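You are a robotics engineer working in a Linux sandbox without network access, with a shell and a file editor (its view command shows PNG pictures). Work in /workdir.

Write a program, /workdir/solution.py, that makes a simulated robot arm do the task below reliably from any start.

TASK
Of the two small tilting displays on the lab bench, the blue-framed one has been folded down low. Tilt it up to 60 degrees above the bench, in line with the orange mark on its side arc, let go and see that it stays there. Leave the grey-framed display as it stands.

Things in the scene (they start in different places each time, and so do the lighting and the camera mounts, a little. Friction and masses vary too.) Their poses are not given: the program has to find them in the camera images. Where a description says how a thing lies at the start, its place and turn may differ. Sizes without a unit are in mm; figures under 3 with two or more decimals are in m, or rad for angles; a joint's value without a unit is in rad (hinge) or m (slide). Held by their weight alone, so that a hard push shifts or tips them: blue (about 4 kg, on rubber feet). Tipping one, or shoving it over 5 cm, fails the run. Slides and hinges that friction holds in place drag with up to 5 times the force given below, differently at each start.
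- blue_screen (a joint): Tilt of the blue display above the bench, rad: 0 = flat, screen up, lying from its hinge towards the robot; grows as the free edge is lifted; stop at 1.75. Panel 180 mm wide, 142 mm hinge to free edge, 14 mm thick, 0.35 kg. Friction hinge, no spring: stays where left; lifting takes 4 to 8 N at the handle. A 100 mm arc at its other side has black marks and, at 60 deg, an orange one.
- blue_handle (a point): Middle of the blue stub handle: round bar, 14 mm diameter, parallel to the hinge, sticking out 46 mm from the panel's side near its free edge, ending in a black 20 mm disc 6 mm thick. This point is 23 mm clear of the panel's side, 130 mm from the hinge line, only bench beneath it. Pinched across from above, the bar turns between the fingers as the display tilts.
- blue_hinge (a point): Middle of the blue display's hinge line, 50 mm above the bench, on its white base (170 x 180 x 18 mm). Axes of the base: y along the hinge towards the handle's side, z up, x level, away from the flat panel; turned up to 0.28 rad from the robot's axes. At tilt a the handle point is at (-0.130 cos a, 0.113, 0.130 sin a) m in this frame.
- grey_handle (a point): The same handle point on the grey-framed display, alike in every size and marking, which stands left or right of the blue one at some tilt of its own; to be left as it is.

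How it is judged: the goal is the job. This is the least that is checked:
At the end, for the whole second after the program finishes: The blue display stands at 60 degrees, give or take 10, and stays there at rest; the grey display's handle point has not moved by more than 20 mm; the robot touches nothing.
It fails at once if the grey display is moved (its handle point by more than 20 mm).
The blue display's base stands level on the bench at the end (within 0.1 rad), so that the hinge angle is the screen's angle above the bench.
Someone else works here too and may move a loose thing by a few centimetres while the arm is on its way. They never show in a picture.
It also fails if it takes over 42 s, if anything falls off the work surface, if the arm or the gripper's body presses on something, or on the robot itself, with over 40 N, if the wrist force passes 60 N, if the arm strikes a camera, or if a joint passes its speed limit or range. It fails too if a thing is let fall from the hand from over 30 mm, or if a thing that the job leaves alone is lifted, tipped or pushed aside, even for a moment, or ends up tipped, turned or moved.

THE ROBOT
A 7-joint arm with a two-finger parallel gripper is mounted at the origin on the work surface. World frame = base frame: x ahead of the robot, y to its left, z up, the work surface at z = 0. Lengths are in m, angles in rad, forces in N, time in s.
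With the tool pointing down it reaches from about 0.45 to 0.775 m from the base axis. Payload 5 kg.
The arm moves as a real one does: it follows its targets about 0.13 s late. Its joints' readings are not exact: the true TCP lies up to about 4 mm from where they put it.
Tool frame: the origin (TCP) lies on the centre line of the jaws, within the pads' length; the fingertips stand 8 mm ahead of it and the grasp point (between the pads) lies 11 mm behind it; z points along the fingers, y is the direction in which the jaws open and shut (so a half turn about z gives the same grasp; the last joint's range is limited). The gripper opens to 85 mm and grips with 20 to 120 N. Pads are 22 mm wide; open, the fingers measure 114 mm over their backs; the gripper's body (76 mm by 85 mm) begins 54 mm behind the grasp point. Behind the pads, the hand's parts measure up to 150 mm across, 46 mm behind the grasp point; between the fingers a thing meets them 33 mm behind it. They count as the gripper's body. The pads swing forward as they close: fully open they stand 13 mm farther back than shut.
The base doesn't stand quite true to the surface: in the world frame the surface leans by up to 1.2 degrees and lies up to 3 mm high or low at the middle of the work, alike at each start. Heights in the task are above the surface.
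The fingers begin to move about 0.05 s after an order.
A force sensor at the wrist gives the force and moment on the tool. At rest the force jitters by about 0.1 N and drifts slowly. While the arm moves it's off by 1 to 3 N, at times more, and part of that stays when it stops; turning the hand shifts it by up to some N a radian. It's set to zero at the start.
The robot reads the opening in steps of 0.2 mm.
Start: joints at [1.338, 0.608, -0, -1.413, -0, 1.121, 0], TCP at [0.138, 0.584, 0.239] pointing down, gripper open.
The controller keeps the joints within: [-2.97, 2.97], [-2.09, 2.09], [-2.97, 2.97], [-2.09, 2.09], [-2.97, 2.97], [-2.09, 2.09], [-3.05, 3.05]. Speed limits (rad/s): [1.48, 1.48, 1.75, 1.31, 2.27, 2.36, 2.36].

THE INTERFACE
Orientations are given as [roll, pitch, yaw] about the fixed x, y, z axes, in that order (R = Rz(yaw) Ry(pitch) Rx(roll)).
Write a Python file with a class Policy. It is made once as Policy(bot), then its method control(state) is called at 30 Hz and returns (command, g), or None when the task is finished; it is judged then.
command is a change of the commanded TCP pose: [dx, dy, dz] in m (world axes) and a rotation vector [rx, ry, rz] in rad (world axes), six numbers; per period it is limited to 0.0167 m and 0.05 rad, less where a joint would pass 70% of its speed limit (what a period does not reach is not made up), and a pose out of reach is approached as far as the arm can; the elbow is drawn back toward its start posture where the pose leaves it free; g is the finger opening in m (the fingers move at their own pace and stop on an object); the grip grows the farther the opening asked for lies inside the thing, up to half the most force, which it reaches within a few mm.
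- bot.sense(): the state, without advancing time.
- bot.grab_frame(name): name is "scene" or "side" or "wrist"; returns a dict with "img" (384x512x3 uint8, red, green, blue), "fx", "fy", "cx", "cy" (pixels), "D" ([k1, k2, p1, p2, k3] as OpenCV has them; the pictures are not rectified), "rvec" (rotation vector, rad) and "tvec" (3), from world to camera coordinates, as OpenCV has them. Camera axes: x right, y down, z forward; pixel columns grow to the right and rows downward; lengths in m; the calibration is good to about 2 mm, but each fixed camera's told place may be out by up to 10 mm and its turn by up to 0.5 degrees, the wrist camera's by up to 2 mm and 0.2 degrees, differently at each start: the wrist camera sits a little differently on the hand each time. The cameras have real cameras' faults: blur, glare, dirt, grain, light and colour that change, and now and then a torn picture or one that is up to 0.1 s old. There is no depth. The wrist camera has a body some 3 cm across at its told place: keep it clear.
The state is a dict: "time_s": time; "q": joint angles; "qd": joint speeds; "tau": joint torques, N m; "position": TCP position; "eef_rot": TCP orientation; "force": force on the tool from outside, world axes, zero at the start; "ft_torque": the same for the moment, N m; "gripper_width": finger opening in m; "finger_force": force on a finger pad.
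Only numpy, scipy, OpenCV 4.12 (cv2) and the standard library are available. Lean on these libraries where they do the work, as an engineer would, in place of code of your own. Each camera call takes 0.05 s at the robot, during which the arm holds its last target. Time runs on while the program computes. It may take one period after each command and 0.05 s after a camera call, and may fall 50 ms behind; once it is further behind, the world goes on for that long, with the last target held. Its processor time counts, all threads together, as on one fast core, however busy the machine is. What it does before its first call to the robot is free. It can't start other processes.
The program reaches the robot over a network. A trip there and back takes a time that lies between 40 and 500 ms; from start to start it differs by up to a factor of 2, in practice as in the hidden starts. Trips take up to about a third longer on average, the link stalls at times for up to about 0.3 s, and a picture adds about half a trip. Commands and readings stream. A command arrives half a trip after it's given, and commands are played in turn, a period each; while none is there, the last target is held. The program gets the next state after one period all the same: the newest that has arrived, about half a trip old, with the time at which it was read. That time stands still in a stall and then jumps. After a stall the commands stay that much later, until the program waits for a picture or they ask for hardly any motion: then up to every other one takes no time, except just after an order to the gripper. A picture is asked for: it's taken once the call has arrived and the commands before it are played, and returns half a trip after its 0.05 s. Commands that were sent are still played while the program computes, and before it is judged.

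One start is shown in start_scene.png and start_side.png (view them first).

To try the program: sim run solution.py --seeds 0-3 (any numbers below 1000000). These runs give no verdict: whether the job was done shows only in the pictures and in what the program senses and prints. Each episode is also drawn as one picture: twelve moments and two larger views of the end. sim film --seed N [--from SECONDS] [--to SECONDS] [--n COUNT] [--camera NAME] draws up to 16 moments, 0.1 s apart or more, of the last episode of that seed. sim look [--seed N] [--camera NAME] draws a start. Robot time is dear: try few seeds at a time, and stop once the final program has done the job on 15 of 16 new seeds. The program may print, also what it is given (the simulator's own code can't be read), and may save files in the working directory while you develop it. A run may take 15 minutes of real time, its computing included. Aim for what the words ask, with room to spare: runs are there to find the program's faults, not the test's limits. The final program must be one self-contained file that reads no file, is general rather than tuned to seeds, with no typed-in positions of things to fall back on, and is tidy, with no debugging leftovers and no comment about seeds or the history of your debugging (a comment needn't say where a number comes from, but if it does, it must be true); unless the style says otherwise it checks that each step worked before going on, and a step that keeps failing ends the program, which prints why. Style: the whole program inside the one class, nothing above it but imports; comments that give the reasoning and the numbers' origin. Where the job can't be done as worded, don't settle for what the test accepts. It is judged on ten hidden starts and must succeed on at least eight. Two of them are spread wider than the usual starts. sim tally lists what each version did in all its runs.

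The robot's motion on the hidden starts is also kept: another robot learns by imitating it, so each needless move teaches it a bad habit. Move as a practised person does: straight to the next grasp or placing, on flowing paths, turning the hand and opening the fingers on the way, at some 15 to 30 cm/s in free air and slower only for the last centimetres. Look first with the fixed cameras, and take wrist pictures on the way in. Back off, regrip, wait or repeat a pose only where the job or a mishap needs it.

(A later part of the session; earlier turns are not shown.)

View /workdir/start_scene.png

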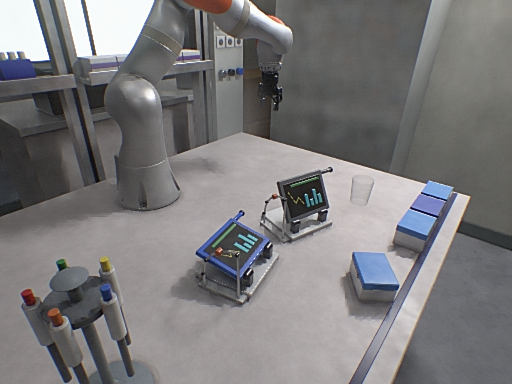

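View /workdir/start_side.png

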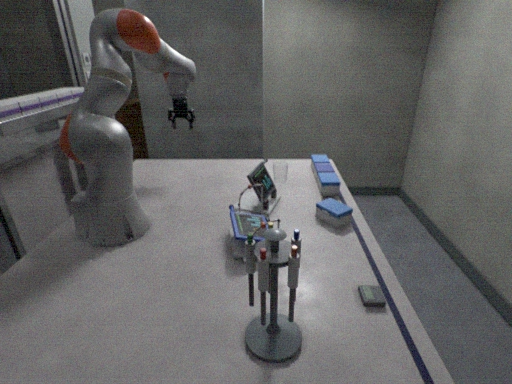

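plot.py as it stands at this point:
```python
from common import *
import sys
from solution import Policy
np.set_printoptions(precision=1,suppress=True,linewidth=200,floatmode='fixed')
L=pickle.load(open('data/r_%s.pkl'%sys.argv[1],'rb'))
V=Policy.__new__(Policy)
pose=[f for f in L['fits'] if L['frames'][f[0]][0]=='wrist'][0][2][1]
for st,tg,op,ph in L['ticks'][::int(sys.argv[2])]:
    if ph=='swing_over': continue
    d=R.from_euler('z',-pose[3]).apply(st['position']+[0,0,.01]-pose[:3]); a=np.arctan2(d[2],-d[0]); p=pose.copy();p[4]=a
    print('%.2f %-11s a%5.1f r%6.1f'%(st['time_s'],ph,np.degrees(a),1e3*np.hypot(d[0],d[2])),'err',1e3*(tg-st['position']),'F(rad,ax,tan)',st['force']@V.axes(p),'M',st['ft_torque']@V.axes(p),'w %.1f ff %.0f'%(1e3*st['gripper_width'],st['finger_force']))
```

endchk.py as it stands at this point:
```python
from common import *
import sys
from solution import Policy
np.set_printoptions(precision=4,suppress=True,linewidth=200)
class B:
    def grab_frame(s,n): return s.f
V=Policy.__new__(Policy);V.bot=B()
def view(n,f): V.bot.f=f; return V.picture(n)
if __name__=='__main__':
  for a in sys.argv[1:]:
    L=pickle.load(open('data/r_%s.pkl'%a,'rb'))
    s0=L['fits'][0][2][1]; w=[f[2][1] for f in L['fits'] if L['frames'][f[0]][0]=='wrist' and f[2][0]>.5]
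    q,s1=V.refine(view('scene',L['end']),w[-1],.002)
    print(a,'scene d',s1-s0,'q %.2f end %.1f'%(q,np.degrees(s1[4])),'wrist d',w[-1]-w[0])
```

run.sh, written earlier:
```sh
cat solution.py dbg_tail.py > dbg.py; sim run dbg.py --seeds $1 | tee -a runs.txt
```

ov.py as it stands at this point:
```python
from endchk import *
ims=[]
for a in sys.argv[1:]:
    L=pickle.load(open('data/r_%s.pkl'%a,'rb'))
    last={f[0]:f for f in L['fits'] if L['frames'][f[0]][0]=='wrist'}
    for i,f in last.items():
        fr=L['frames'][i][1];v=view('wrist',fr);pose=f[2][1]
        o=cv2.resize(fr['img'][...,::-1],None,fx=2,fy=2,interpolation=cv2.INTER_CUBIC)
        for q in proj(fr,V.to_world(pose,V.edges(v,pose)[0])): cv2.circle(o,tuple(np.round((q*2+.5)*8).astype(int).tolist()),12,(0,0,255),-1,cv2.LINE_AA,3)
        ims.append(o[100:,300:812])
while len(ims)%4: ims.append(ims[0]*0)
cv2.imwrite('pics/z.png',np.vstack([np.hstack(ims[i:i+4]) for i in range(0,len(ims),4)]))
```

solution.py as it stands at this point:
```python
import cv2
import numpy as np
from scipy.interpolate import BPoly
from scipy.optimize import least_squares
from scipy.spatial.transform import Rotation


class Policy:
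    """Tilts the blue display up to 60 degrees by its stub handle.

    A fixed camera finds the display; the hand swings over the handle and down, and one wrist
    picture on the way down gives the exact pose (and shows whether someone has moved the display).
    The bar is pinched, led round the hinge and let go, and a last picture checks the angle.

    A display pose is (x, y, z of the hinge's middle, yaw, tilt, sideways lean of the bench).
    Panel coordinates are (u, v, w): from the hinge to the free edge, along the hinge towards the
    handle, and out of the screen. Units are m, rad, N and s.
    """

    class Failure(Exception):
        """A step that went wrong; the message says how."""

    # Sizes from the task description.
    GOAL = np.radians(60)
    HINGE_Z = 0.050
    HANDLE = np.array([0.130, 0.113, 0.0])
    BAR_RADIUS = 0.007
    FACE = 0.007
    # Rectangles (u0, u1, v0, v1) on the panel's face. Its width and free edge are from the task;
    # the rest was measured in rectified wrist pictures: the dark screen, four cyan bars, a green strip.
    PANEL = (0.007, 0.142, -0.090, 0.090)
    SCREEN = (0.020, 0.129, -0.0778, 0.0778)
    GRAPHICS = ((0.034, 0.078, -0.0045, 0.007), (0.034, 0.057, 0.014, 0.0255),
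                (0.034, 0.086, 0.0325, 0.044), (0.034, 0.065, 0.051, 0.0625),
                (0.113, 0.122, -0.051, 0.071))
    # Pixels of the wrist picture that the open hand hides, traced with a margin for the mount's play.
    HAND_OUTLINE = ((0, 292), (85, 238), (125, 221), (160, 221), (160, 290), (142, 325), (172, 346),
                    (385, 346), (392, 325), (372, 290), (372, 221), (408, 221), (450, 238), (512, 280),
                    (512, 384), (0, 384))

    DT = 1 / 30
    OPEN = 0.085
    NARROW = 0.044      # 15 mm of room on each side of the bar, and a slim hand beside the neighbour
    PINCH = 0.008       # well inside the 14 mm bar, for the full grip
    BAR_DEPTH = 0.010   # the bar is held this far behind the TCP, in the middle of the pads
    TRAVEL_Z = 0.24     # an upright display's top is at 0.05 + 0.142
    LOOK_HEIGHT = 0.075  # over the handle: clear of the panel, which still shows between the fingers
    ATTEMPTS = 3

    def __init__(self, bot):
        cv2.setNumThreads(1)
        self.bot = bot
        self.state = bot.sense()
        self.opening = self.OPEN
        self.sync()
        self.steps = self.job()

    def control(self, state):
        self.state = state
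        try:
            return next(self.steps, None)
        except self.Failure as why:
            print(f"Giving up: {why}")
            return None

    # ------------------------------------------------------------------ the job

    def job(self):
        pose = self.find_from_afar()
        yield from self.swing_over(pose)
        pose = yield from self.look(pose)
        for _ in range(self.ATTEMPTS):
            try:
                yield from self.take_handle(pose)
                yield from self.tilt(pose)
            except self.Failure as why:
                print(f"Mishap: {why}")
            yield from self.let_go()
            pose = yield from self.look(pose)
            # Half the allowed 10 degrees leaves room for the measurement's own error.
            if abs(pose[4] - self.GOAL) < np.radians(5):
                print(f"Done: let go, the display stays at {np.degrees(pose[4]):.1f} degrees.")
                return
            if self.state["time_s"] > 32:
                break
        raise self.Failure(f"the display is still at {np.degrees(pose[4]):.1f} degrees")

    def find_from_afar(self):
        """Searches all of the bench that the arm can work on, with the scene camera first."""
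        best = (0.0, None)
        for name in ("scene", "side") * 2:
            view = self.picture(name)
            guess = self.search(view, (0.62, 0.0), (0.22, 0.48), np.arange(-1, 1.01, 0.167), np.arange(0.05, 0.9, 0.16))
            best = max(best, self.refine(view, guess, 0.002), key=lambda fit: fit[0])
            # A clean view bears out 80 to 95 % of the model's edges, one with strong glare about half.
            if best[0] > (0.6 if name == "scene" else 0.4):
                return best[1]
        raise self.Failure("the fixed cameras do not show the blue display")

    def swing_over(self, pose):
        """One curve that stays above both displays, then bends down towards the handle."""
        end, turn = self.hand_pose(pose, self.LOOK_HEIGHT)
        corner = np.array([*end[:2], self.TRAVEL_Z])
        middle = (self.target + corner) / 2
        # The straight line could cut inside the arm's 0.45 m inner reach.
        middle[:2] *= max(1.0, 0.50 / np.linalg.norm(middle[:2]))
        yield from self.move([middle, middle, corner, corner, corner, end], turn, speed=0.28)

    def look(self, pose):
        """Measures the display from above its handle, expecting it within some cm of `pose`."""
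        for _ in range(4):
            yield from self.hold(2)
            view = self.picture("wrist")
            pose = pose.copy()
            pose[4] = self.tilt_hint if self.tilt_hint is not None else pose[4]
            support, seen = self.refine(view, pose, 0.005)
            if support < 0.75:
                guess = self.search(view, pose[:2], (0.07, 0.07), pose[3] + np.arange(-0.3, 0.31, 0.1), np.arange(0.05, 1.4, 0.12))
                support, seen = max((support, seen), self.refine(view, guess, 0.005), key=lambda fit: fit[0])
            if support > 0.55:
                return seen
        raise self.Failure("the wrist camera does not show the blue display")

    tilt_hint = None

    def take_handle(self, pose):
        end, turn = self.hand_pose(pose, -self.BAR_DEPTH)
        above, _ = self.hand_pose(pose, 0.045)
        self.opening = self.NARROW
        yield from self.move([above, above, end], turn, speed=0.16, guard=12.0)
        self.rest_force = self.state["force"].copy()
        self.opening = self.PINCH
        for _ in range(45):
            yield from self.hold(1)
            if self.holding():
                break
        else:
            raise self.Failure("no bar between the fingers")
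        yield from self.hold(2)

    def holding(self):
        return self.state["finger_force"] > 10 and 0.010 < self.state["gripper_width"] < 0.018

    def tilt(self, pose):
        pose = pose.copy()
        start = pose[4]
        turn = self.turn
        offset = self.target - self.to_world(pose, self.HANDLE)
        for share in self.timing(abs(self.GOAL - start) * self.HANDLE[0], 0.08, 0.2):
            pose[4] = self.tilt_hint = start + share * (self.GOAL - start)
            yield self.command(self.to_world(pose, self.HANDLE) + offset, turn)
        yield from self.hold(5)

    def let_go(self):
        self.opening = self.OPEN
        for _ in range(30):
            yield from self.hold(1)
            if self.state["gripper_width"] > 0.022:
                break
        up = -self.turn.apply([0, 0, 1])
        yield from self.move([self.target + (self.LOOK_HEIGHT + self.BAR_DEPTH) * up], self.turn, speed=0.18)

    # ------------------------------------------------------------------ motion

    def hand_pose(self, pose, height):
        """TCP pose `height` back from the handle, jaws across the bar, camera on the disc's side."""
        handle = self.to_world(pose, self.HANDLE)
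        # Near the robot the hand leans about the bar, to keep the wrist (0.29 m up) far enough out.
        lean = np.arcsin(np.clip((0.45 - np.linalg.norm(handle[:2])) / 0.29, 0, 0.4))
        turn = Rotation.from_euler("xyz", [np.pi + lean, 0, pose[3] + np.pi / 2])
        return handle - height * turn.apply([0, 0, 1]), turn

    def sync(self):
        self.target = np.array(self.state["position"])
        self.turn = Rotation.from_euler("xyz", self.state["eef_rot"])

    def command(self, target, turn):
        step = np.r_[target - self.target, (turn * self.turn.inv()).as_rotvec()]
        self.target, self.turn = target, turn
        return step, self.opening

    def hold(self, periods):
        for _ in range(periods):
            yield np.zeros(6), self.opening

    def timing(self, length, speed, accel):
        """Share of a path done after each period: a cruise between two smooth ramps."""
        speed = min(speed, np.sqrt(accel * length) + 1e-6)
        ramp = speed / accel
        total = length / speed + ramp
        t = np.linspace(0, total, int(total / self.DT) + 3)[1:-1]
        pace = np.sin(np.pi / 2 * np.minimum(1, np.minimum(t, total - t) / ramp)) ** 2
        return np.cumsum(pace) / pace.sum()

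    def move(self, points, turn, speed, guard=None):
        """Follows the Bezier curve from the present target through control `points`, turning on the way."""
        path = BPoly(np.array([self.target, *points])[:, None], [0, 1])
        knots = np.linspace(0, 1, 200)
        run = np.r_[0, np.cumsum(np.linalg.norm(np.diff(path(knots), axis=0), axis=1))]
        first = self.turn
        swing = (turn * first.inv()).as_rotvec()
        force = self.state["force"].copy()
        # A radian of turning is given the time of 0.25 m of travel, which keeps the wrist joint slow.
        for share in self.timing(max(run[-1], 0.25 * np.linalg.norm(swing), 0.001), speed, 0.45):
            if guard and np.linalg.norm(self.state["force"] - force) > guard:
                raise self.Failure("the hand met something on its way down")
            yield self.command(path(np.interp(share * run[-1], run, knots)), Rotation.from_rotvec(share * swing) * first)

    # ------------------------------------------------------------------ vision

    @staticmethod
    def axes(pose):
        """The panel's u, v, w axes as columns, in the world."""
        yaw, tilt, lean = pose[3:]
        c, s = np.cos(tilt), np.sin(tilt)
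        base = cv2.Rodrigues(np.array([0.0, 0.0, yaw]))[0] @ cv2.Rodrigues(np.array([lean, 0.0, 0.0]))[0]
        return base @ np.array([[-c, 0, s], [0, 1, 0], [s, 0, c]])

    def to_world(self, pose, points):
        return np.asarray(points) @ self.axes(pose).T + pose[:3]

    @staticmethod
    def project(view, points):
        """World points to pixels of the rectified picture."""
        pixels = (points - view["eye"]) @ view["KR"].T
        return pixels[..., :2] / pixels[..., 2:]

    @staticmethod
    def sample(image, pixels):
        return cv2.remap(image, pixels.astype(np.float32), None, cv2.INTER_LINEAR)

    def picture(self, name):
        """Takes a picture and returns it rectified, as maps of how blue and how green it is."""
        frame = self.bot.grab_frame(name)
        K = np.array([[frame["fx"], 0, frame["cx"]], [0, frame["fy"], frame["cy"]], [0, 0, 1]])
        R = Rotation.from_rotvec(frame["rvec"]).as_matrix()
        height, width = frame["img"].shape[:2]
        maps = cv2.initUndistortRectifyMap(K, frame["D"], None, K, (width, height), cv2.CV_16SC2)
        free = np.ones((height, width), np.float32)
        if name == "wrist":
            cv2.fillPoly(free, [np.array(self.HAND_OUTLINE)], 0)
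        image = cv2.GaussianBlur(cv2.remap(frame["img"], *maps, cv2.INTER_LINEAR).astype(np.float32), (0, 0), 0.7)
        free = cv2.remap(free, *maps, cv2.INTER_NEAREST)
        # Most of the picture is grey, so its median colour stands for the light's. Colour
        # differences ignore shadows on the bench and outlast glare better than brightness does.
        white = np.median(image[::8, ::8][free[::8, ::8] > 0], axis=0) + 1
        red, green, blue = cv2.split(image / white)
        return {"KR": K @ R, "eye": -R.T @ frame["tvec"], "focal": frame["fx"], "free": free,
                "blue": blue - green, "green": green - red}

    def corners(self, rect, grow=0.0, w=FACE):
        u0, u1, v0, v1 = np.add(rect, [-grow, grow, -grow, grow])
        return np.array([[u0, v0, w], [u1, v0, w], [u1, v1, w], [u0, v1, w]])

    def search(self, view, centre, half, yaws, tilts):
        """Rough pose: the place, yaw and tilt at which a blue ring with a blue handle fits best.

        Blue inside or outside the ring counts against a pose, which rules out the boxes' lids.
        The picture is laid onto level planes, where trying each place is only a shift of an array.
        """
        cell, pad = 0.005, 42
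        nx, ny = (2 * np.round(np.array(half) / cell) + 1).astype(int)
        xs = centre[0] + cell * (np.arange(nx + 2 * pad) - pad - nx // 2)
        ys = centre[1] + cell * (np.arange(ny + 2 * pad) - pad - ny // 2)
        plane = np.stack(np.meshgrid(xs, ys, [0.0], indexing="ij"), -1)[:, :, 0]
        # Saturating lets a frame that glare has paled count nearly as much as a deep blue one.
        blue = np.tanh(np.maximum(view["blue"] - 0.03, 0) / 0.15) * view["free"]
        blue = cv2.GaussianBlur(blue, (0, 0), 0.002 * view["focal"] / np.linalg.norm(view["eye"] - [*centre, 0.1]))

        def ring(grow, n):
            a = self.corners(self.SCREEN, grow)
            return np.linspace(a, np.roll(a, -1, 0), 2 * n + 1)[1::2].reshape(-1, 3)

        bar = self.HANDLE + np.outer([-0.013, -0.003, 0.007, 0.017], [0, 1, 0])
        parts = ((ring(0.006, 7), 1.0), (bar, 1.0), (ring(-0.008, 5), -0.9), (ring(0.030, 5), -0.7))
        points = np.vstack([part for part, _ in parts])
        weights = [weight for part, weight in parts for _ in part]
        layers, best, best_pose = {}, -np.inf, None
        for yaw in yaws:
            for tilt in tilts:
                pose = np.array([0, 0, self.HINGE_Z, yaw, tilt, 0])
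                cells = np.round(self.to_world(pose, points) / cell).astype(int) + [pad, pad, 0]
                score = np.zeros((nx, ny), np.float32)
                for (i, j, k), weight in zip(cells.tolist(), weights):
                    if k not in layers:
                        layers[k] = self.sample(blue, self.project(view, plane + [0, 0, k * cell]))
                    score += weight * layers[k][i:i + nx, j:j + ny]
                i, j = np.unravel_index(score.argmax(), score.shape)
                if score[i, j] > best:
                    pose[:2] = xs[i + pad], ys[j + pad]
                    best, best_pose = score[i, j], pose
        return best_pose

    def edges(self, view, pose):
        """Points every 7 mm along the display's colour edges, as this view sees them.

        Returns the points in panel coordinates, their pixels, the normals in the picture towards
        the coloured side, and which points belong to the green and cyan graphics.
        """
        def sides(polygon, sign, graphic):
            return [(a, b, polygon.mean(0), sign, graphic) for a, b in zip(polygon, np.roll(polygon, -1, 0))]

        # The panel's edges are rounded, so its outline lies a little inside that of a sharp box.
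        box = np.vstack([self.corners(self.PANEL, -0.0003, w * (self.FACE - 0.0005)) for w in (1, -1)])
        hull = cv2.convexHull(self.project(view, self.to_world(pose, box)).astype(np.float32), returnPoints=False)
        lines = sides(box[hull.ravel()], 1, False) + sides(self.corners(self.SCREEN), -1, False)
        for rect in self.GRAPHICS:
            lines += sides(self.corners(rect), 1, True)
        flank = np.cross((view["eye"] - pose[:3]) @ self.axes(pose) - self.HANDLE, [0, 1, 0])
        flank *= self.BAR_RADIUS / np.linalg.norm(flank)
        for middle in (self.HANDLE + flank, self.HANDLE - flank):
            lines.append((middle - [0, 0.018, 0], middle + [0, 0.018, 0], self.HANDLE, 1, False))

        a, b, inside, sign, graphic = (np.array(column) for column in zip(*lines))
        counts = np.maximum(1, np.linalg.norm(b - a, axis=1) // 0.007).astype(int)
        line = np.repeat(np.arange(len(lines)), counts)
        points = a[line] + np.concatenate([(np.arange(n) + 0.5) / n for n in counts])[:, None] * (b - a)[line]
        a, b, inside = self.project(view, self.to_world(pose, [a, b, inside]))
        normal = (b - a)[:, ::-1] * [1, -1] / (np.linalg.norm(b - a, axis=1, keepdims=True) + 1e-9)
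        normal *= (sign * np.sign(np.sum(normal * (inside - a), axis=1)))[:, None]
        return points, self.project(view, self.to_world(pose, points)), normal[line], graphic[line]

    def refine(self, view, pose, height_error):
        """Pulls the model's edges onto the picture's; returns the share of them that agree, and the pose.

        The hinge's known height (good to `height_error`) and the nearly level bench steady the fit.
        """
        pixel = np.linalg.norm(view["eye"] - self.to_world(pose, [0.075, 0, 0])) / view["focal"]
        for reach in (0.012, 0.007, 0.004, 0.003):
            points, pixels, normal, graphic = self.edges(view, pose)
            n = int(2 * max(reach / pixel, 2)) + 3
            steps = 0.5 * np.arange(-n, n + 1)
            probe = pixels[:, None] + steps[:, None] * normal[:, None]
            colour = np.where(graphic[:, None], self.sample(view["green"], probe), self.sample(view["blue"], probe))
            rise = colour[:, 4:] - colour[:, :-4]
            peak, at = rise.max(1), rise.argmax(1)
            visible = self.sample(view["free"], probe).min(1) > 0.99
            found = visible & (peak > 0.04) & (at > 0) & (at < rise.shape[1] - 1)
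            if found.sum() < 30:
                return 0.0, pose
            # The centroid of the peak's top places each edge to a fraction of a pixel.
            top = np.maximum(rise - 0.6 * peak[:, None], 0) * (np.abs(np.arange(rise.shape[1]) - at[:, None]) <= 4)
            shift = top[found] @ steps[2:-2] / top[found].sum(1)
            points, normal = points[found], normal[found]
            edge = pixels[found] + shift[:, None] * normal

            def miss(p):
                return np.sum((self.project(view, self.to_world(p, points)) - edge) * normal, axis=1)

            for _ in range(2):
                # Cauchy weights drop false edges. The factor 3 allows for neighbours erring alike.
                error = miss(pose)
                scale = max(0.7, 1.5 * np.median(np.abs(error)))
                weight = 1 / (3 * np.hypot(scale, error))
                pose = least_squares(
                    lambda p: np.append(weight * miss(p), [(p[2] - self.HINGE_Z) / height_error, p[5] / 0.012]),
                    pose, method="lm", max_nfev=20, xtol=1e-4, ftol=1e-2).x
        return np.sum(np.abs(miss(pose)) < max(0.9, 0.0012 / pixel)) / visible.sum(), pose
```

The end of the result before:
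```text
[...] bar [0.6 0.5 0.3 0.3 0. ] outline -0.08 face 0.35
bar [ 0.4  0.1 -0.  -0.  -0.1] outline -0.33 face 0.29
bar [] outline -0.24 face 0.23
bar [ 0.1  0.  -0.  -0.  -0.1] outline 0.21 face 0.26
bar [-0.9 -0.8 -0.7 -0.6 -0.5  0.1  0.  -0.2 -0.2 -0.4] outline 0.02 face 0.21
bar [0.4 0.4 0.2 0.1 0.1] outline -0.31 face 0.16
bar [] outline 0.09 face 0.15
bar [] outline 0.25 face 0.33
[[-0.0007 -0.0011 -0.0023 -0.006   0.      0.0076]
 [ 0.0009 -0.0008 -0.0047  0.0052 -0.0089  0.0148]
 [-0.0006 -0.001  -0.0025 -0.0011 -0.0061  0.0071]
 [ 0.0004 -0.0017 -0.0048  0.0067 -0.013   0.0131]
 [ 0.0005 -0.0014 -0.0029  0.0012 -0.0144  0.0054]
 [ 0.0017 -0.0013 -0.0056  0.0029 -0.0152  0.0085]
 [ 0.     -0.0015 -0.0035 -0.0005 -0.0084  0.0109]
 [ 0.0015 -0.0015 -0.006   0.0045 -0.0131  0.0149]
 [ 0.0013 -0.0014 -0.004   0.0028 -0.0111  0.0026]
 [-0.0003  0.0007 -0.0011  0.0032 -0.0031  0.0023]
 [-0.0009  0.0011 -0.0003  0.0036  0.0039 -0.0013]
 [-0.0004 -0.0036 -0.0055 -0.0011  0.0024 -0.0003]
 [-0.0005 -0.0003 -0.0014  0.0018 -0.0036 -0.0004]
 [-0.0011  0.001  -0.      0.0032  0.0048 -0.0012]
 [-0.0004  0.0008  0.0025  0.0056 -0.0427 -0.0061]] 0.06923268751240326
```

```bash
cd /workdir; python3 - <<'E'
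s=open('solution.py').read()
a=s.index("    PANEL = (");b=s.index("    # Pixels of the wrist")
s=s[:a]+'''    PANEL = (0.0067, 0.142, -0.090, 0.090)
    SCREEN = (0.0187, 0.1286, -0.0782, 0.0782)
    GRAPHICS = ((0.0335, 0.0772, -0.0049, 0.0068), (0.0335, 0.0565, 0.0136, 0.0250),
                (0.0335, 0.0851, 0.0318, 0.0435), (0.0335, 0.0645, 0.0503, 0.0619),
                (0.1122, 0.1209, -0.0512, 0.0714))
'''+s[b:]
s=s.replace("PINCH = 0.008 ","PINCH = 0.012 ").replace("BAR_DEPTH = 0.010","BAR_DEPTH = 0.013")
a=s.index("    def tilt(self");b=s.index("    def let_go")
s=s[:a]+'''    def tilt(self, pose):
        pose = pose.copy()
        start, turn = pose[4], self.turn
        offset = self.target - self.to_world(pose, self.HANDLE)
        up = -turn.apply([0, 0, 1])
        for share in self.timing(abs(self.GOAL - start) * self.HANDLE[0], 0.08, 0.2):
            pose[4] = self.tilt_hint = start + share * (self.GOAL - start)
            roll = self.BAR_RADIUS * (pose[4] - start) * up
            for axis in self.axes(pose).T[:2]:
                force = (self.state["force"] - self.rest_force) @ axis
                offset = offset + axis * 0.0004 * self.DT * (force - np.clip(force, -2, 2))
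            yield self.command(self.to_world(pose, self.HANDLE) + offset + roll, turn)
        yield from self.hold(3)

'''+s[b:]
s=s.replace('self.state["finger_force"] > 10','self.state["finger_force"] > 6')
open('solution.py','w').write(s)
E
sh run.sh 3-6 > o.txt; cat o.txt; for n in $(grep "log " o.txt | awk '{print $2}'); do echo $n; python3 plot.py $n 4 | awk '$2=="tilt"||/ff [1-9]/'; python3 endchk.py $n; done
```

```text
seed 3: ran (10.85 s, 0.07 s of it while the program computed)
  peaks (forces smoothed over 0.04 s; joint_speed as a share of its limit): {'wrist_N': 15.01, 'joint_speed': 0.37}
  printed:
    t 0.00 scene fit 0.76 [ 0.6452 -0.3057  0.0492  0.0974  0.0905 -0.0008] handle [ 0.5053 -0.2058  0.0608]
    t 4.37 wrist fit 0.94 [ 0.6457 -0.3056  0.0448  0.0948  0.1664  0.0004] handle [ 0.5074 -0.2053  0.0664]
    t 9.08 wrist fit 0.92 [ 0.6456 -0.3065  0.0444  0.0841  1.0393  0.0052] handle [ 0.5704 -0.2001  0.157 ]
    Done: let go, the display stays at 59.5 degrees.
    peak F in tilt 16.2
    log 1799217111559
seed 4: ran (9.12 s, 0.24 s of it while the program computed)
  peaks (forces smoothed over 0.04 s; joint_speed as a share of its limit): {'wrist_N': 16.27, 'joint_speed': 0.32}
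  printed:
    t 0.00 scene fit 0.47 [0.6454 0.2543 0.0505 0.1542 0.4255 0.0015] handle [0.5111 0.3477 0.1043]
    t 0.00 side fit 0.63 [0.6579 0.2505 0.0499 0.1627 0.3927 0.0004] handle [0.5211 0.3426 0.0997]
    t 2.89 wrist fit 0.42 [ 0.6639  0.2534  0.048   0.1848  0.334  -0.0004] handle [0.5224 0.3419 0.0906]
    t 2.89 wrist fit 0.92 [0.6643 0.239  0.0514 0.1819 0.3691 0.0016] handle [0.5246 0.3281 0.0984]
    t 7.47 wrist fit 0.94 [0.6647 0.2382 0.0502 0.1629 1.0295 0.0055] handle [0.5803 0.3383 0.1622]
    Done: let go, the display stays at 59.0 degrees.
    peak F in tilt 17.2
    log 1799217110028
seed 5: ran (9.27 s, 0.07 s of it while the program computed)
  peaks (forces smoothed over 0.04 s; joint_speed as a share of its limit): {'wrist_N': 16.17, 'joint_speed': 0.34}
  printed:
    t 0.00 scene fit 0.91 [ 0.6634 -0.1289  0.0491 -0.2983  0.5253 -0.0005] handle [0.5891 0.0122 0.1143]
    t 3.62 wrist fit 0.97 [ 0.6647 -0.1301  0.045  -0.3025  0.6053  0.0056] handle [0.5962 0.0092 0.1196]
    t 7.61 wrist fit 0.93 [ 0.6646 -0.1309  0.0452 -0.3185  1.0313  0.0065] handle [ 0.6363 -0.0034  0.1575]
    Done: let go, the display stays at 59.1 degrees.
    peak F in tilt 17.4
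    log 1799217108212
seed 6: ran (9.34 s, 0.2 s of it while the program computed)
  peaks (forces smoothed over 0.04 s; joint_speed as a share of its limit): {'wrist_N': 14.11, 'joint_speed': 0.31}
  printed:
    t 0.00 scene fit 0.83 [ 0.5916  0.2149  0.0499 -0.1454  0.1471  0.0037] handle [0.4808 0.3452 0.0694]
    t 2.69 wrist fit 0.00 [ 0.5916  0.2149  0.0499 -0.1454  0.1471  0.0037] handle [0.4808 0.3452 0.0694]
    t 2.69 wrist fit 0.94 [ 0.6006  0.1956  0.0544 -0.1617  0.1813 -0.0008] handle [0.4926 0.3277 0.0777]
    t 7.60 wrist fit 0.66 [ 0.6015  0.1941  0.0521 -0.1655  1.0279  0.0055] handle [0.5538 0.316  0.1641]
    t 7.60 wrist fit 0.65 [ 0.6015  0.1941  0.0521 -0.1654  1.0277  0.0055] handle [0.5537 0.316  0.164 ]
    Done: let go, the display stays at 58.9 degrees.
    peak F in tilt 14.9
    log 1799217108712
seed 3 drawn, picture: /workdir/pics/film_26_3.png
seed 4 drawn, picture: /workdir/pics/film_26_4.png
seed 5 drawn, picture: /workdir/pics/film_26_5.png
seed 6 drawn, picture: /workdir/pics/film_26_6.png
4 run
1799217111559
5.84 take_handle a  8.2 r 129.9 err [ 0.3 -0.0  0.0] F(rad,ax,tan) [5.7 0.6 5.3] M [-0.1  0.8 -0.0] w 12.8 ff 35
5.99 tilt        a  8.2 r 129.8 err [0.3 0.0 1.3] F(rad,ax,tan) [5.8 0.9 5.0] M [-0.2  1.0 -0.0] w 12.8 ff 36
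6.12 tilt        a  8.3 r 129.9 err [1.3 0.1 7.1] F(rad,ax,tan) [ 3.4  0.0 -0.5] M [-0.0  0.7 -0.0] w 12.8 ff 36
6.25 tilt        a  9.1 r 130.0 err [ 3.6  0.3 15.2] F(rad,ax,tan) [ -2.5  -2.3 -11.4] M [ 0.4 -0.1 -0.1] w 12.8 ff 36
6.38 tilt        a 12.1 r 129.9 err [ 5.9  0.6 19.0] F(rad,ax,tan) [ -5.4  -4.5 -14.6] M [ 0.9  0.0 -0.2] w 12.8 ff 35
6.53 tilt        a 16.8 r 129.8 err [ 7.6  0.7 18.8] F(rad,ax,tan) [ -4.9  -5.6 -13.6] M [ 1.0  0.0 -0.3] w 12.8 ff 35
6.66 tilt        a 21.5 r 129.7 err [ 9.1  0.8 18.3] F(rad,ax,tan) [ -2.1  -5.8 -12.8] M [ 1.2  0.8 -0.5] w 12.8 ff 35
6.79 tilt        a 26.3 r 129.8 err [10.5  1.0 17.7] F(rad,ax,tan) [ -3.7  -6.3 -13.7] M [ 1.1  0.9 -0.6] w 12.8 ff 35
6.92 tilt        a 30.8 r 129.8 err [12.1  1.0 17.4] F(rad,ax,tan) [ -2.2  -5.6 -11.8] M [ 0.9  1.2 -0.6] w 12.8 ff 35
7.04 tilt        a 35.3 r 130.0 err [13.8  1.2 17.1] F(rad,ax,tan) [ -2.5  -6.4 -12.8] M [ 0.9  1.4 -0.7] w 12.8 ff 34
7.17 tilt        a 40.1 r 130.2 err [15.1  1.3 16.0] F(rad,ax,tan) [ -1.9  -4.8 -12.6] M [ 0.7  1.5 -0.7] w 12.8 ff 34
7.32 tilt        a 45.1 r 130.5 err [15.7  1.4 14.3] F(rad,ax,tan) [ -2.0  -4.3 -12.2] M [ 0.6  1.6 -0.6] w 12.8 ff 34
7.45 tilt        a 49.7 r 130.8 err [15.8  1.5 12.5] F(rad,ax,tan) [ -5.6  -4.6 -10.8] M [ 0.6  1.3 -0.7] w 12.8 ff 34
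7.58 tilt        a 52.7 r 131.2 err [14.7  1.3 10.3] F(rad,ax,tan) [ -5.8  -5.6 -12.8] M [ 0.6  1.6 -0.9] w 12.8 ff 33
7.72 tilt        a 56.8 r 131.4 err [7.7 0.6 4.9] F(rad,ax,tan) [ -4.1  -5.1 -10.8] M [ 0.4  1.7 -0.8] w 12.8 ff 33
7.85 let_go      a 59.3 r 131.6 err [3.0 0.3 1.7] F(rad,ax,tan) [ -3.9  -4.6 -11.6] M [ 0.4  2.0 -0.8] w 12.8 ff 33
7.99 let_go      a 60.2 r 131.7 err [1.2 0.3 0.6] F(rad,ax,tan) [  0.1  -3.2 -11.4] M [ 0.3  2.3 -0.6] w 12.8 ff 34
1799217111559 scene d [ 0.0009 -0.0043 -0.0005  0.0109  1.0258 -0.0027] q 0.80 end 64.0 wrist d [-0.0002 -0.0009 -0.0004 -0.0107  0.8728  0.0049]
1799217110028
4.64 tilt        a 21.0 r 132.2 err [0.2 0.0 0.2] F(rad,ax,tan) [ 6.1 -0.0  3.0] M [-0.1  0.9 -0.1] w 12.8 ff 39
4.78 tilt        a 21.0 r 132.3 err [1.2 0.2 3.3] F(rad,ax,tan) [6.1 0.1 2.9] M [-0.1  1.0 -0.1] w 12.8 ff 39
4.90 tilt        a 21.0 r 132.3 err [ 4.1  0.7 10.8] F(rad,ax,tan) [5.2 0.1 2.1] M [-0.1  0.9 -0.1] w 12.8 ff 38
5.04 tilt        a 21.4 r 132.5 err [ 8.6  1.7 19.3] F(rad,ax,tan) [ -4.2   0.5 -10.3] M [-0.1  0.1 -0.1] w 12.8 ff 38
5.17 tilt        a 23.6 r 132.6 err [12.5  2.5 23.6] F(rad,ax,tan) [ -9.6  -0.9 -12.5] M [ 0.1 -0.4 -0.2] w 12.8 ff 38
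5.31 tilt        a 27.5 r 132.8 err [15.3  3.2 23.8] F(rad,ax,tan) [ -8.9  -2.3 -11.8] M [ 0.3 -0.3 -0.3] w 12.8 ff 37
5.44 tilt        a 32.0 r 132.9 err [17.4  3.7 22.6] F(rad,ax,tan) [ -6.2  -4.6 -12.0] M [ 0.7  0.4 -0.6] w 12.8 ff 37
5.57 tilt        a 36.2 r 133.0 err [19.5  4.0 21.9] F(rad,ax,tan) [ -3.3  -5.4 -11.2] M [ 0.8  1.1 -0.7] w 12.8 ff 37
5.71 tilt        a 41.0 r 132.9 err [20.4  4.0 20.1] F(rad,ax,tan) [ -5.2  -5.0 -11.6] M [ 0.6  1.2 -0.7] w 12.8 ff 37
5.84 tilt        a 45.6 r 132.9 err [21.0  4.0 18.1] F(rad,ax,tan) [ -2.4  -4.3 -11.5] M [ 0.5  1.4 -0.7] w 12.8 ff 37
5.97 tilt        a 50.1 r 133.1 err [18.1  3.5 13.8] F(rad,ax,tan) [ -6.8  -4.8 -11.6] M [ 0.4  1.3 -0.7] w 12.8 ff 37
6.11 tilt        a 54.6 r 133.3 err [11.2  2.3  7.8] F(rad,ax,tan) [ -4.8  -4.3 -10.7] M [ 0.3  1.5 -0.8] w 12.8 ff 37
6.23 let_go      a 57.9 r 133.6 err [5.0 1.3 3.3] F(rad,ax,tan) [ -4.4  -4.5 -10.0] M [ 0.3  1.5 -0.9] w 12.8 ff 37
6.38 let_go      a 59.7 r 133.6 err [1.6 0.7 1.1] F(rad,ax,tan) [ -3.5  -3.9 -10.2] M [ 0.2  1.7 -0.7] w 12.8 ff 37
1799217110028 scene d [ 0.0027  0.0063 -0.0004  0.0065  0.6129  0.0026] q 0.81 end 59.5 wrist d [ 0.0004 -0.0007 -0.0012 -0.0189  0.6604  0.0039]
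1799217108212
5.15 take_handle a 33.8 r 128.8 err [ 0.1 -0.0 -0.0] F(rad,ax,tan) [18.4  2.6 -2.7] M [-0.5  3.4  0.2] w 14.4 ff 9
5.29 tilt        a 33.7 r 129.0 err [ 0.4 -0.2  0.6] F(rad,ax,tan) [9.6 0.4 1.9] M [-0.1  1.4 -0.1] w 12.8 ff 38
5.42 tilt        a 33.8 r 129.1 err [ 2.5 -0.9  4.4] F(rad,ax,tan) [ 6.0  0.3 -1.1] M [-0.1  1.1 -0.1] w 12.8 ff 37
5.55 tilt        a 34.4 r 129.4 err [ 7.2 -2.3 10.3] F(rad,ax,tan) [ -6.2   0.3 -10.6] M [-0.1  0.3 -0.1] w 12.8 ff 37
5.67 tilt        a 36.8 r 129.5 err [11.2 -3.3 13.6] F(rad,ax,tan) [-11.4  -1.4 -13.1] M [ 0.1  0.1 -0.2] w 12.8 ff 36
5.82 tilt        a 41.1 r 129.5 err [12.8 -3.9 13.2] F(rad,ax,tan) [ -5.9  -2.8 -11.8] M [ 0.3  1.0 -0.4] w 12.8 ff 36
5.95 tilt        a 45.6 r 129.5 err [13.7 -4.1 12.5] F(rad,ax,tan) [ -1.0  -2.5 -11.6] M [ 0.2  1.6 -0.4] w 12.8 ff 37
6.08 tilt        a 50.3 r 129.6 err [13.2 -4.0 10.6] F(rad,ax,tan) [ -5.1  -3.6 -11.6] M [ 0.3  1.5 -0.6] w 12.8 ff 36
6.22 tilt        a 54.8 r 129.7 err [ 9.1 -2.6  6.6] F(rad,ax,tan) [ -3.3  -2.6 -11.3] M [ 0.1  1.6 -0.4] w 12.8 ff 36
6.35 tilt        a 58.0 r 129.9 err [ 3.9 -1.0  2.7] F(rad,ax,tan) [ -7.3  -3.4 -11.0] M [ 0.2  1.5 -0.6] w 12.8 ff 36
6.48 let_go      a 59.4 r 130.0 err [ 1.5 -0.1  1.0] F(rad,ax,tan) [ -4.4  -2.9 -10.7] M [ 0.1  1.7 -0.6] w 12.8 ff 36
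1799217108212 scene d [ 0.0003 -0.004  -0.0007  0.014   0.5379 -0.002 ] q 0.87 end 60.9 wrist d [-0.0001 -0.0008  0.0002 -0.016   0.4261  0.0009]
1799217108712
4.40 take_handle a 12.2 r 117.5 err [ 0.4 -0.1  0.0] F(rad,ax,tan) [4.7 1.1 3.7] M [ 0.2  0.5 -0.2] w 13.0 ff 26
4.53 tilt        a 12.2 r 117.5 err [ 0.3 -0.2  0.6] F(rad,ax,tan) [ 6.8 -0.0  3.9] M [-0.0  1.2 -0.1] w 12.8 ff 36
4.67 tilt        a 12.2 r 117.5 err [ 1.0 -0.2  5.0] F(rad,ax,tan) [5.6 0.1 1.8] M [-0.1  1.0 -0.1] w 12.8 ff 36
4.79 tilt        a 12.7 r 117.7 err [ 3.1 -0.4 13.1] F(rad,ax,tan) [ -1.6   2.1 -10.7] M [-0.5  0.2 -0.0] w 12.8 ff 36
4.93 tilt        a 15.4 r 118.0 err [ 5.5 -0.7 17.8] F(rad,ax,tan) [ -4.5   1.5 -13.0] M [-0.3  0.2 -0.0] w 12.8 ff 35
5.07 tilt        a 20.0 r 118.5 err [ 7.3 -0.8 18.8] F(rad,ax,tan) [ -3.8  -1.0 -12.9] M [ 0.1  0.5 -0.1] w 12.8 ff 35
5.19 tilt        a 24.7 r 119.2 err [ 9.2 -1.0 19.0] F(rad,ax,tan) [ -2.8  -2.8 -13.4] M [ 0.4  1.0 -0.3] w 12.8 ff 35
5.33 tilt        a 29.8 r 120.1 err [10.6 -1.1 18.5] F(rad,ax,tan) [ -1.8  -4.5 -12.9] M [ 0.7  1.3 -0.5] w 12.8 ff 35
5.47 tilt        a 35.2 r 121.0 err [11.4 -1.3 17.1] F(rad,ax,tan) [ -1.8  -5.3 -11.5] M [ 0.8  1.3 -0.7] w 12.8 ff 35
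5.59 tilt        a 40.0 r 122.1 err [13.0 -1.7 16.8] F(rad,ax,tan) [ -4.9  -5.5 -12.1] M [ 0.8  1.2 -0.7] w 12.8 ff 34
5.73 tilt        a 45.3 r 123.4 err [13.8 -1.8 15.2] F(rad,ax,tan) [ -4.1  -6.0 -12.3] M [ 0.8  1.4 -0.9] w 12.8 ff 34
5.87 tilt        a 50.2 r 124.7 err [14.8 -2.0 14.0] F(rad,ax,tan) [ -5.7  -4.9 -11.7] M [ 0.6  1.3 -0.9] w 12.8 ff 34
6.00 tilt        a 55.0 r 126.1 err [15.2 -2.2 12.4] F(rad,ax,tan) [ -4.1  -5.1 -11.6] M [ 0.5  1.7 -1.0] w 12.8 ff 34
6.13 tilt        a 59.7 r 127.5 err [12.0 -1.6  8.7] F(rad,ax,tan) [ -4.4  -4.6 -10.9] M [ 0.4  1.7 -0.9] w 12.8 ff 34
6.27 tilt        a 63.7 r 128.7 err [ 5.9 -0.6  4.0] F(rad,ax,tan) [ -6.4  -3.9 -10.6] M [ 0.2  1.7 -0.8] w 12.8 ff 33
6.40 let_go      a 65.7 r 129.5 err [2.2 0.1 1.3] F(rad,ax,tan) [ -2.6  -4.2 -10.8] M [ 0.2  2.0 -0.8] w 12.8 ff 34
6.53 let_go      a 66.2 r 129.7 err [1.2 0.3 0.7] F(rad,ax,tan) [ -2.9  -3.9 -11.4] M [ 0.1  2.1 -0.8] w 12.8 ff 33
1799217108712 scene d [ 0.0034 -0.0035 -0.0001 -0.0188  0.8708  0.0019] q 0.93 end 58.3 wrist d [ 0.0009 -0.0015 -0.0022 -0.0037  0.8464  0.0062]
```

```bash
cd /workdir; python3 - <<'E'
s=open('solution.py').read()
a=s.index("    def job(self)");b=s.index("    # ------------------------------------------------------------------ motion")
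s=s[:a]+'''    def job(self):
        pose = self.find_from_afar()
        yield from self.swing_over(pose)
        pose = yield from self.look(pose)
        for _ in range(self.ATTEMPTS):
            try:
                yield from self.take_handle(pose)
                yield from self.tilt(pose)
            except self.Failure as why:
                print(f"Mishap: {why}")
                yield from self.relax()
            yield from self.let_go()
            # By now the display has stood on its own for a second, so any sag would show.
            pose = yield from self.look(pose)
            # Half the allowed 10 degrees leaves room for the measurement's own error.
            if abs(pose[4] - self.GOAL) < np.radians(5):
                print(f"Done: let go, the display stays at {np.degrees(pose[4]):.1f} degrees.")
                return
            # Another try takes up to 7 s of the 42 s allowed.
            if self.state["time_s"] > 32:
                break
        raise self.Failure(f"the display is still at {np.degrees(pose[4]):.1f} degrees")

    def find_from_afar(self):
        """Finds the display to some 3 cm. The side camera, often half blocked, is the second choice."""
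        best = (0.0, None)
        # A clean view bears out 70 to 95 % of the model's edges, one with strong glare about half.
        for name, enough in (("scene", 0.6), ("side", 0.5), ("scene", 0.4), ("side", 0.35)):
            view = self.picture(name)
            # All the bench in front of the arm, any turn up to 1 rad, any tilt below the goal.
            guess = self.search(view, (0.62, 0.0), (0.22, 0.48), np.linspace(-1, 1, 13), np.arange(0.05, self.GOAL - 0.1, 0.16))
            best = max(best, self.refine(view, guess, 0.002), key=lambda fit: fit[0])
            if best[0] > enough:
                return best[1]
        raise self.Failure("the fixed cameras do not show the blue display")

    def swing_over(self, pose):
        """One curve that stays above both displays, then bends down towards the handle."""
        end, turn = self.hand_pose(pose, self.LOOK_HEIGHT)
        corner = np.array([*end[:2], self.TRAVEL_Z])
        middle = (self.target + corner) / 2
        # The straight line could cut inside the arm's 0.45 m inner reach.
        middle[:2] *= max(1.0, 0.50 / np.linalg.norm(middle[:2]))
        yield from self.move([middle, middle, corner, corner, corner, end], turn, speed=0.28)

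    def look(self, pose):
        """Measures the display from above its handle, expecting it within 8 cm of `pose`."""
        for attempt in range(5):
            # The arm trails its target and a picture can be 0.1 s old: let it come to rest.
            yield from self.hold(3)
            view = self.picture("wrist")
            support, seen = self.refine(view, pose, 0.005)
            if support < 0.8:
                guess = self.search(view, pose[:2], (0.08, 0.08), pose[3] + np.linspace(-0.3, 0.3, 7), np.arange(0.05, 1.4, 0.12))
                support, seen = max((support, seen), self.refine(view, guess, 0.005), key=lambda fit: fit[0])
            if support > 0.55:
                above, turn = self.hand_pose(seen, self.LOOK_HEIGHT)
                if np.linalg.norm((above - self.target)[:2]) < 0.05:
                    return seen
                # From this far off, too little of the panel shows for an exact fit.
                pose = seen
                yield from self.move([above], turn, speed=0.16)
            elif attempt == 1:
                # Twice is not a torn picture but glare or a wrong place. From higher up the
                # camera sees more of the bench, and the glare falls elsewhere.
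                yield from self.move([self.target + [0, 0, 0.07]], self.turn, speed=0.16)
        raise self.Failure("the wrist camera does not show the blue display")

    def take_handle(self, pose):
        """Slides over the bar with narrowing jaws, any sideways correction done early, and pinches it."""
        end, turn = self.hand_pose(pose, -self.BAR_DEPTH)
        above, _ = self.hand_pose(pose, 0.045)
        self.opening = self.NARROW
        # In free air the force reading strays by up to 3 N; a touch shows as twice that and more.
        yield from self.move([above, above, end], turn, speed=0.16, guard=7.0)
        self.opening = self.PINCH
        for _ in range(40):
            yield from self.hold(1)
            if self.holding() and self.state["finger_force"] > 15:
                return
        raise self.Failure("no bar between the fingers")

    def holding(self):
        """The pads are loaded, and about the bar's 14 mm apart (they give a little)."""
        return self.state["finger_force"] > 5 and 0.010 < self.state["gripper_width"] < 0.017

    def tilt(self, pose):
        """Leads the bar round the hinge to the goal, keeping the tilt in `pose` up to date."""
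        start, turn = pose[4], self.turn
        offset = self.target - self.to_world(pose, self.HANDLE)
        up = -turn.apply([0, 0, 1])
        loose = 0
        # Gently: the pull that turns the hinge is not far below what would rock the 4 kg base.
        for share in self.timing(abs(self.GOAL - start) * self.HANDLE[0], speed=0.08, accel=0.2):
            loose = 0 if self.holding() else loose + 1
            if loose > 5:
                raise self.Failure("the bar slipped out of the fingers")
            if np.linalg.norm(self.state["force"]) > 40:
                raise self.Failure("the display does not give")
            pose[4] = start + share * (self.GOAL - start)
            # Turning under load, the bar rolls down the pads by its radius times the angle,
            # so the hand rises that much more.
            roll = self.BAR_RADIUS * (pose[4] - start) * up
            # Over 10 N towards or away from the hinge means the arc is off, and the hand gives way.
            # It does so slowly (0.3 mm/s per N), as the force is felt a quarter of a second late.
            outward = self.axes(pose)[:, 0]
            push = self.state["force"] @ outward
            offset += 0.0003 * self.DT * (push - np.clip(push, -10, 10)) * outward
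            yield self.command(self.to_world(pose, self.HANDLE) + offset + roll, turn)
        # The arm finishes the arc 0.13 s after its target.
        yield from self.hold(4)

    def relax(self):
        """Takes the target back to where the arm was held up, so that it stops pressing."""
        stop = np.array(self.state["position"])
        periods = int(np.linalg.norm(stop - self.target) / 0.012) + 1
        for target in np.linspace(self.target, stop, periods + 1)[1:]:
            yield self.command(target, self.turn)

    def let_go(self):
        """Opens, and as soon as the pads clear the 20 mm disc draws straight back to the looking height."""
        self.opening = self.OPEN
        for _ in range(40):
            yield from self.hold(1)
            if self.state["gripper_width"] > 0.020:
                break
        else:
            raise self.Failure("the fingers do not open")
        up = -self.turn.apply([0, 0, 1])
        yield from self.move([self.target + (self.LOOK_HEIGHT + self.BAR_DEPTH) * up], self.turn, speed=0.18)

'''+s[b:]
s=s.replace('''        self.sync()
''','''        self.target = np.array(self.state["position"])
        self.turn = Rotation.from_euler("xyz", self.state["eef_rot"])
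''')
a=s.index("    def sync");b=s.index("    def command")
s=s[:a]+s[b:]
a=s.index("    PINCH =");b=s.index("    TRAVEL_Z")
s=s[:a]+'''    PINCH = 0.012       # grips the 14 mm bar with about 35 N; a harder grip brakes its turning
    BAR_DEPTH = 0.013   # behind the TCP; the bar rolls up to 7 mm towards the tips and is still mid-pad
'''+s[b:]
s=s.replace("        return self.state[\"finger_force\"] > 5","        return self.state[\"finger_force\"] > 5")
open('solution.py','w').write(s)
E
cat > clear.py <<'E'
from endchk import *
from scipy.spatial import cKDTree
def grey(f,blue):
    v=view('scene',f); g=np.tanh(np.maximum(v['green']-.03,0)/.1)
    on=np.array([[u,(r[2]+r[3])/2,.007] for r in V.GRAPHICS[:4] for u in np.linspace(r[0]+.005,r[1]-.005,4)]+[[.1165,y,.007] for y in np.linspace(-.045,.065,12)])
    off=np.array([[u,y,.007] for u in (.022,.1,.134) for y in np.linspace(-.06,.065,7)]+[[u,y,.007] for u in (.04,.06,.08) for y in(-.02,.075)])
    X,Y=np.meshgrid(np.arange(.45,.85,.006),np.arange(-.45,.45,.006));G=np.c_[X.ravel(),Y.ravel(),X.ravel()*0];G=G[np.linalg.norm(G[:,:2]-blue[:2],axis=1)>.2]
    best=(-9,)
    for yaw in np.arange(-.9,.9,.12):
        for t in np.arange(.3,1.7,.13):
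            p=np.array([0,0,.05,yaw,t,0]);s=V.sample(g,V.project(v,G[:,None]+V.to_world(p,np.vstack([on,off]))))@np.r_[np.ones(len(on)),-np.ones(len(off))]
            if s.max()>best[0]: best=(s.max(),p+np.r_[G[s.argmax()],0,0,0])
    return best
def gpts(p):
    U,Vv=np.meshgrid(np.linspace(0,.142,20),np.linspace(-.09,.09,25));a=[np.c_[U.ravel(),Vv.ravel(),U.ravel()*0+w] for w in(-.007,.007)]
    a=[V.to_world(p,np.vstack(a+[[[.13,y,0] for y in np.linspace(.09,.145,8)]]))]
    for t in np.linspace(0,np.pi/2,20): q=p.copy();q[4]=t;a.append(V.to_world(q,[[.106,-.119,0]]))
    return np.vstack(a)
def box(P,c,h): return np.linalg.norm(np.maximum(abs(P-c)-h,0),axis=1).min()
def dist(P,pos,turn):
    Q=turn.inv().apply(P-pos)
    return min(box(Q,[0,0,-.02],[.011,.05,.028]),box(Q,[0,0,-.06],[.02,.07,.025])),box(Q,[0,0,-.12],[.04,.045,.055]),np.linalg.norm(Q-[.077,-.004,-.136],axis=1).min()-.02
class B2(B):
    def sense(s): return P[0]['st']
fr=[d['scene'][0] for d in P] if len(sys.argv)<2 else [pickle.load(open('data/r_%s.pkl'%a,'rb'))['frames'][0][1] for a in sys.argv[1:]]
for n,f in enumerate(fr):
    V=Policy(B2());V.bot.f=f; b=V.find_from_afar(); sc,g=grey(f,b);G=gpts(g)
    d=[dist(G,V.target,V.turn) for _ in V.swing_over(b)]
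    e,t=V.hand_pose(b,-.013);d2=[dist(G,V.target,V.turn) for _ in V.move([e],t,.1)]
    for a in np.linspace(b[4],1.05,10): q=b.copy();q[4]=a;d2.append(dist(G,V.hand_pose(q,-.013)[0],t))
    print(n,b[[0,1,3,4]].round(2),'%.0f'%sc,g[[0,1,3,4]].round(2),'swing',np.min(d,0).round(3),'work',np.min(d2,0).round(3))
E
python3 clear.py; python3 ov.py 1799217108712 1799217110028
```

View /workdir/pics/z.png

```text
0 [ 0.66  0.24 -0.08  0.59] 26 [ 0.64 -0.19  0.06  1.21] swing [0.384 0.371 0.486] work [0.379 0.359 0.465]
1 [ 0.54 -0.26  0.47  0.05] 28 [ 0.62  0.19 -0.06  1.08] swing [0.123 0.171 0.246] work [0.222 0.233 0.261]
2 [ 0.61  0.07 -0.7   0.41] 28 [ 0.65 -0.22 -0.42  0.95] swing [0.233 0.246 0.362] work [0.197 0.201 0.322]
3 [ 0.65 -0.31  0.1   0.09] 28 [ 0.56  0.17 -0.3   0.69] swing [0.077 0.149 0.205] work [0.243 0.223 0.175]
4 [0.65 0.25 0.15 0.42] 27 [ 0.6  -0.19  0.06  1.21] swing [0.375 0.36  0.471] work [0.372 0.352 0.453]
5 [ 0.66 -0.13 -0.3   0.53] 28 [ 0.65  0.17 -0.42  1.08] swing [0.046 0.089 0.136] work [0.03  0.014 0.058]
6 [ 0.59  0.21 -0.15  0.15] 27 [ 0.69 -0.21 -0.18  0.43] swing [0.373 0.37  0.493] work [0.361 0.354 0.469]
7 [ 0.64 -0.06  0.01  0.28] 27 [0.6  0.25 0.06 0.82] swing [0.065 0.086 0.121] work [0.053 0.035 0.037]
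8 [ 0.69 -0.14 -0.05  0.29] 26 [0.62 0.28 0.18 0.56] swing [0.1   0.161 0.163] work [0.149 0.133 0.102]
9 [0.58 0.25 0.19 0.32] 28 [ 0.67 -0.25 -0.3   0.56] swing [0.434 0.422 0.54 ] work [0.426 0.408 0.518]
10 [ 0.59 -0.12  0.02  0.54] 27 [ 0.63  0.19 -0.06  0.56] swing [0.089 0.13  0.182] work [0.057 0.064 0.099]
11 [ 0.54  0.1  -0.66  0.38] 28 [ 0.6  -0.2  -0.42  0.43] swing [0.254 0.268 0.389] work [0.22  0.226 0.351]
12 [ 0.54 -0.14  0.05  0.41] 26 [ 0.59  0.18 -0.06  0.3 ] swing [0.095 0.119 0.175] work [0.071 0.07  0.109]
13 [ 0.68  0.15 -0.11  0.55] 28 [ 0.62 -0.23 -0.06  1.21] swing [0.34  0.327 0.443] work [0.335 0.315 0.421]
14 [ 0.65  0.15 -0.11  0.55] 28 [ 0.61 -0.23 -0.3   1.08] swing [0.327 0.316 0.435] work [0.32  0.302 0.412]
15 [ 0.58 -0.12  0.04  0.34] 21 [0.64 0.26 0.42 1.08] swing [0.141 0.174 0.206] work [0.124 0.135 0.155]
```

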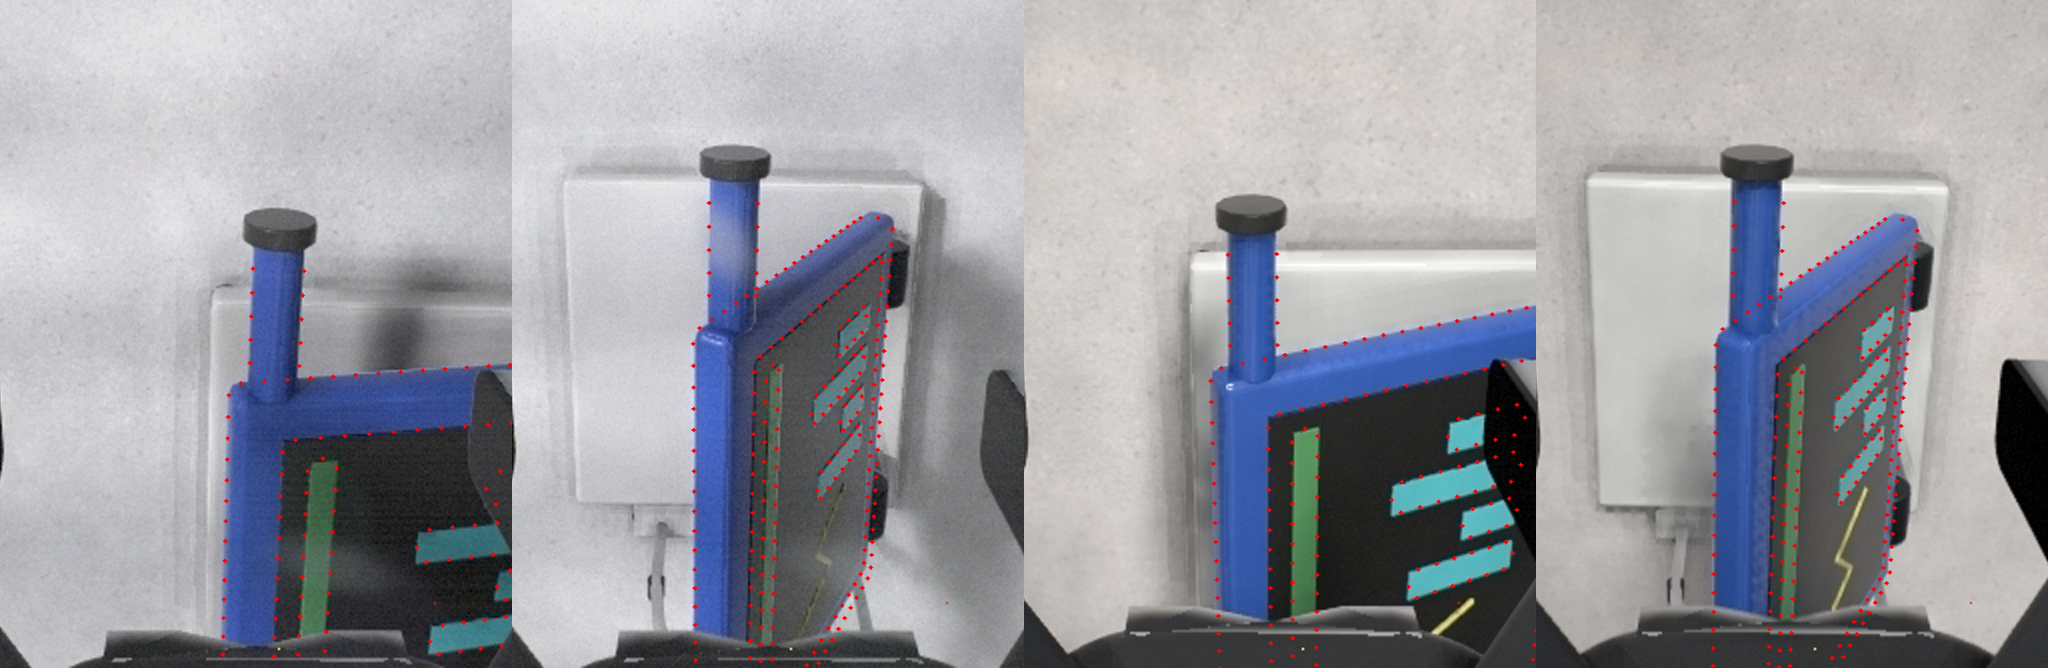

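```bash
cd /workdir; cat > mc.py <<'E'
src=open('clear.py').read().split('class B2')[0];exec(src)
rg=np.random.default_rng(0);out=[]
for n in range(600):
    b=np.array([.6,0,.05,rg.uniform(-.3,.3),rg.uniform(.1,.62),0]);g=np.array([.6+rg.uniform(-.08,.08),rg.uniform(.29,.48),.05,rg.uniform(-.4,.4),rg.uniform(.3,1.4),0]);G=gpts(g)
    row=[]
    for lean in (0,.1,.17,.25):
        d=[]
        for a in np.linspace(b[4],1.05,6):
            q=b.copy();q[4]=a;t=R.from_euler('xyz',[np.pi,-lean,b[3]+np.pi/2]);d.append(dist(G,V.to_world(q,V.HANDLE)+.013*t.apply([0,0,1]),t))
        row.append(np.min(d,0))
    out.append(row)
out=np.array(out);print(R.from_euler('xyz',[np.pi,-.17,np.pi/2]).apply([0,0,1]));print((out<.003).mean(0),(out.min(2)<.003).mean(0))
E
python3 mc.py
```

```text
[ 0.      0.1692 -0.9856]
[[0.0017 0.005  0.    ]
 [0.0017 0.0017 0.    ]
 [0.0017 0.0017 0.    ]
 [0.0017 0.0017 0.    ]] [0.005  0.0017 0.0017 0.0017]
```

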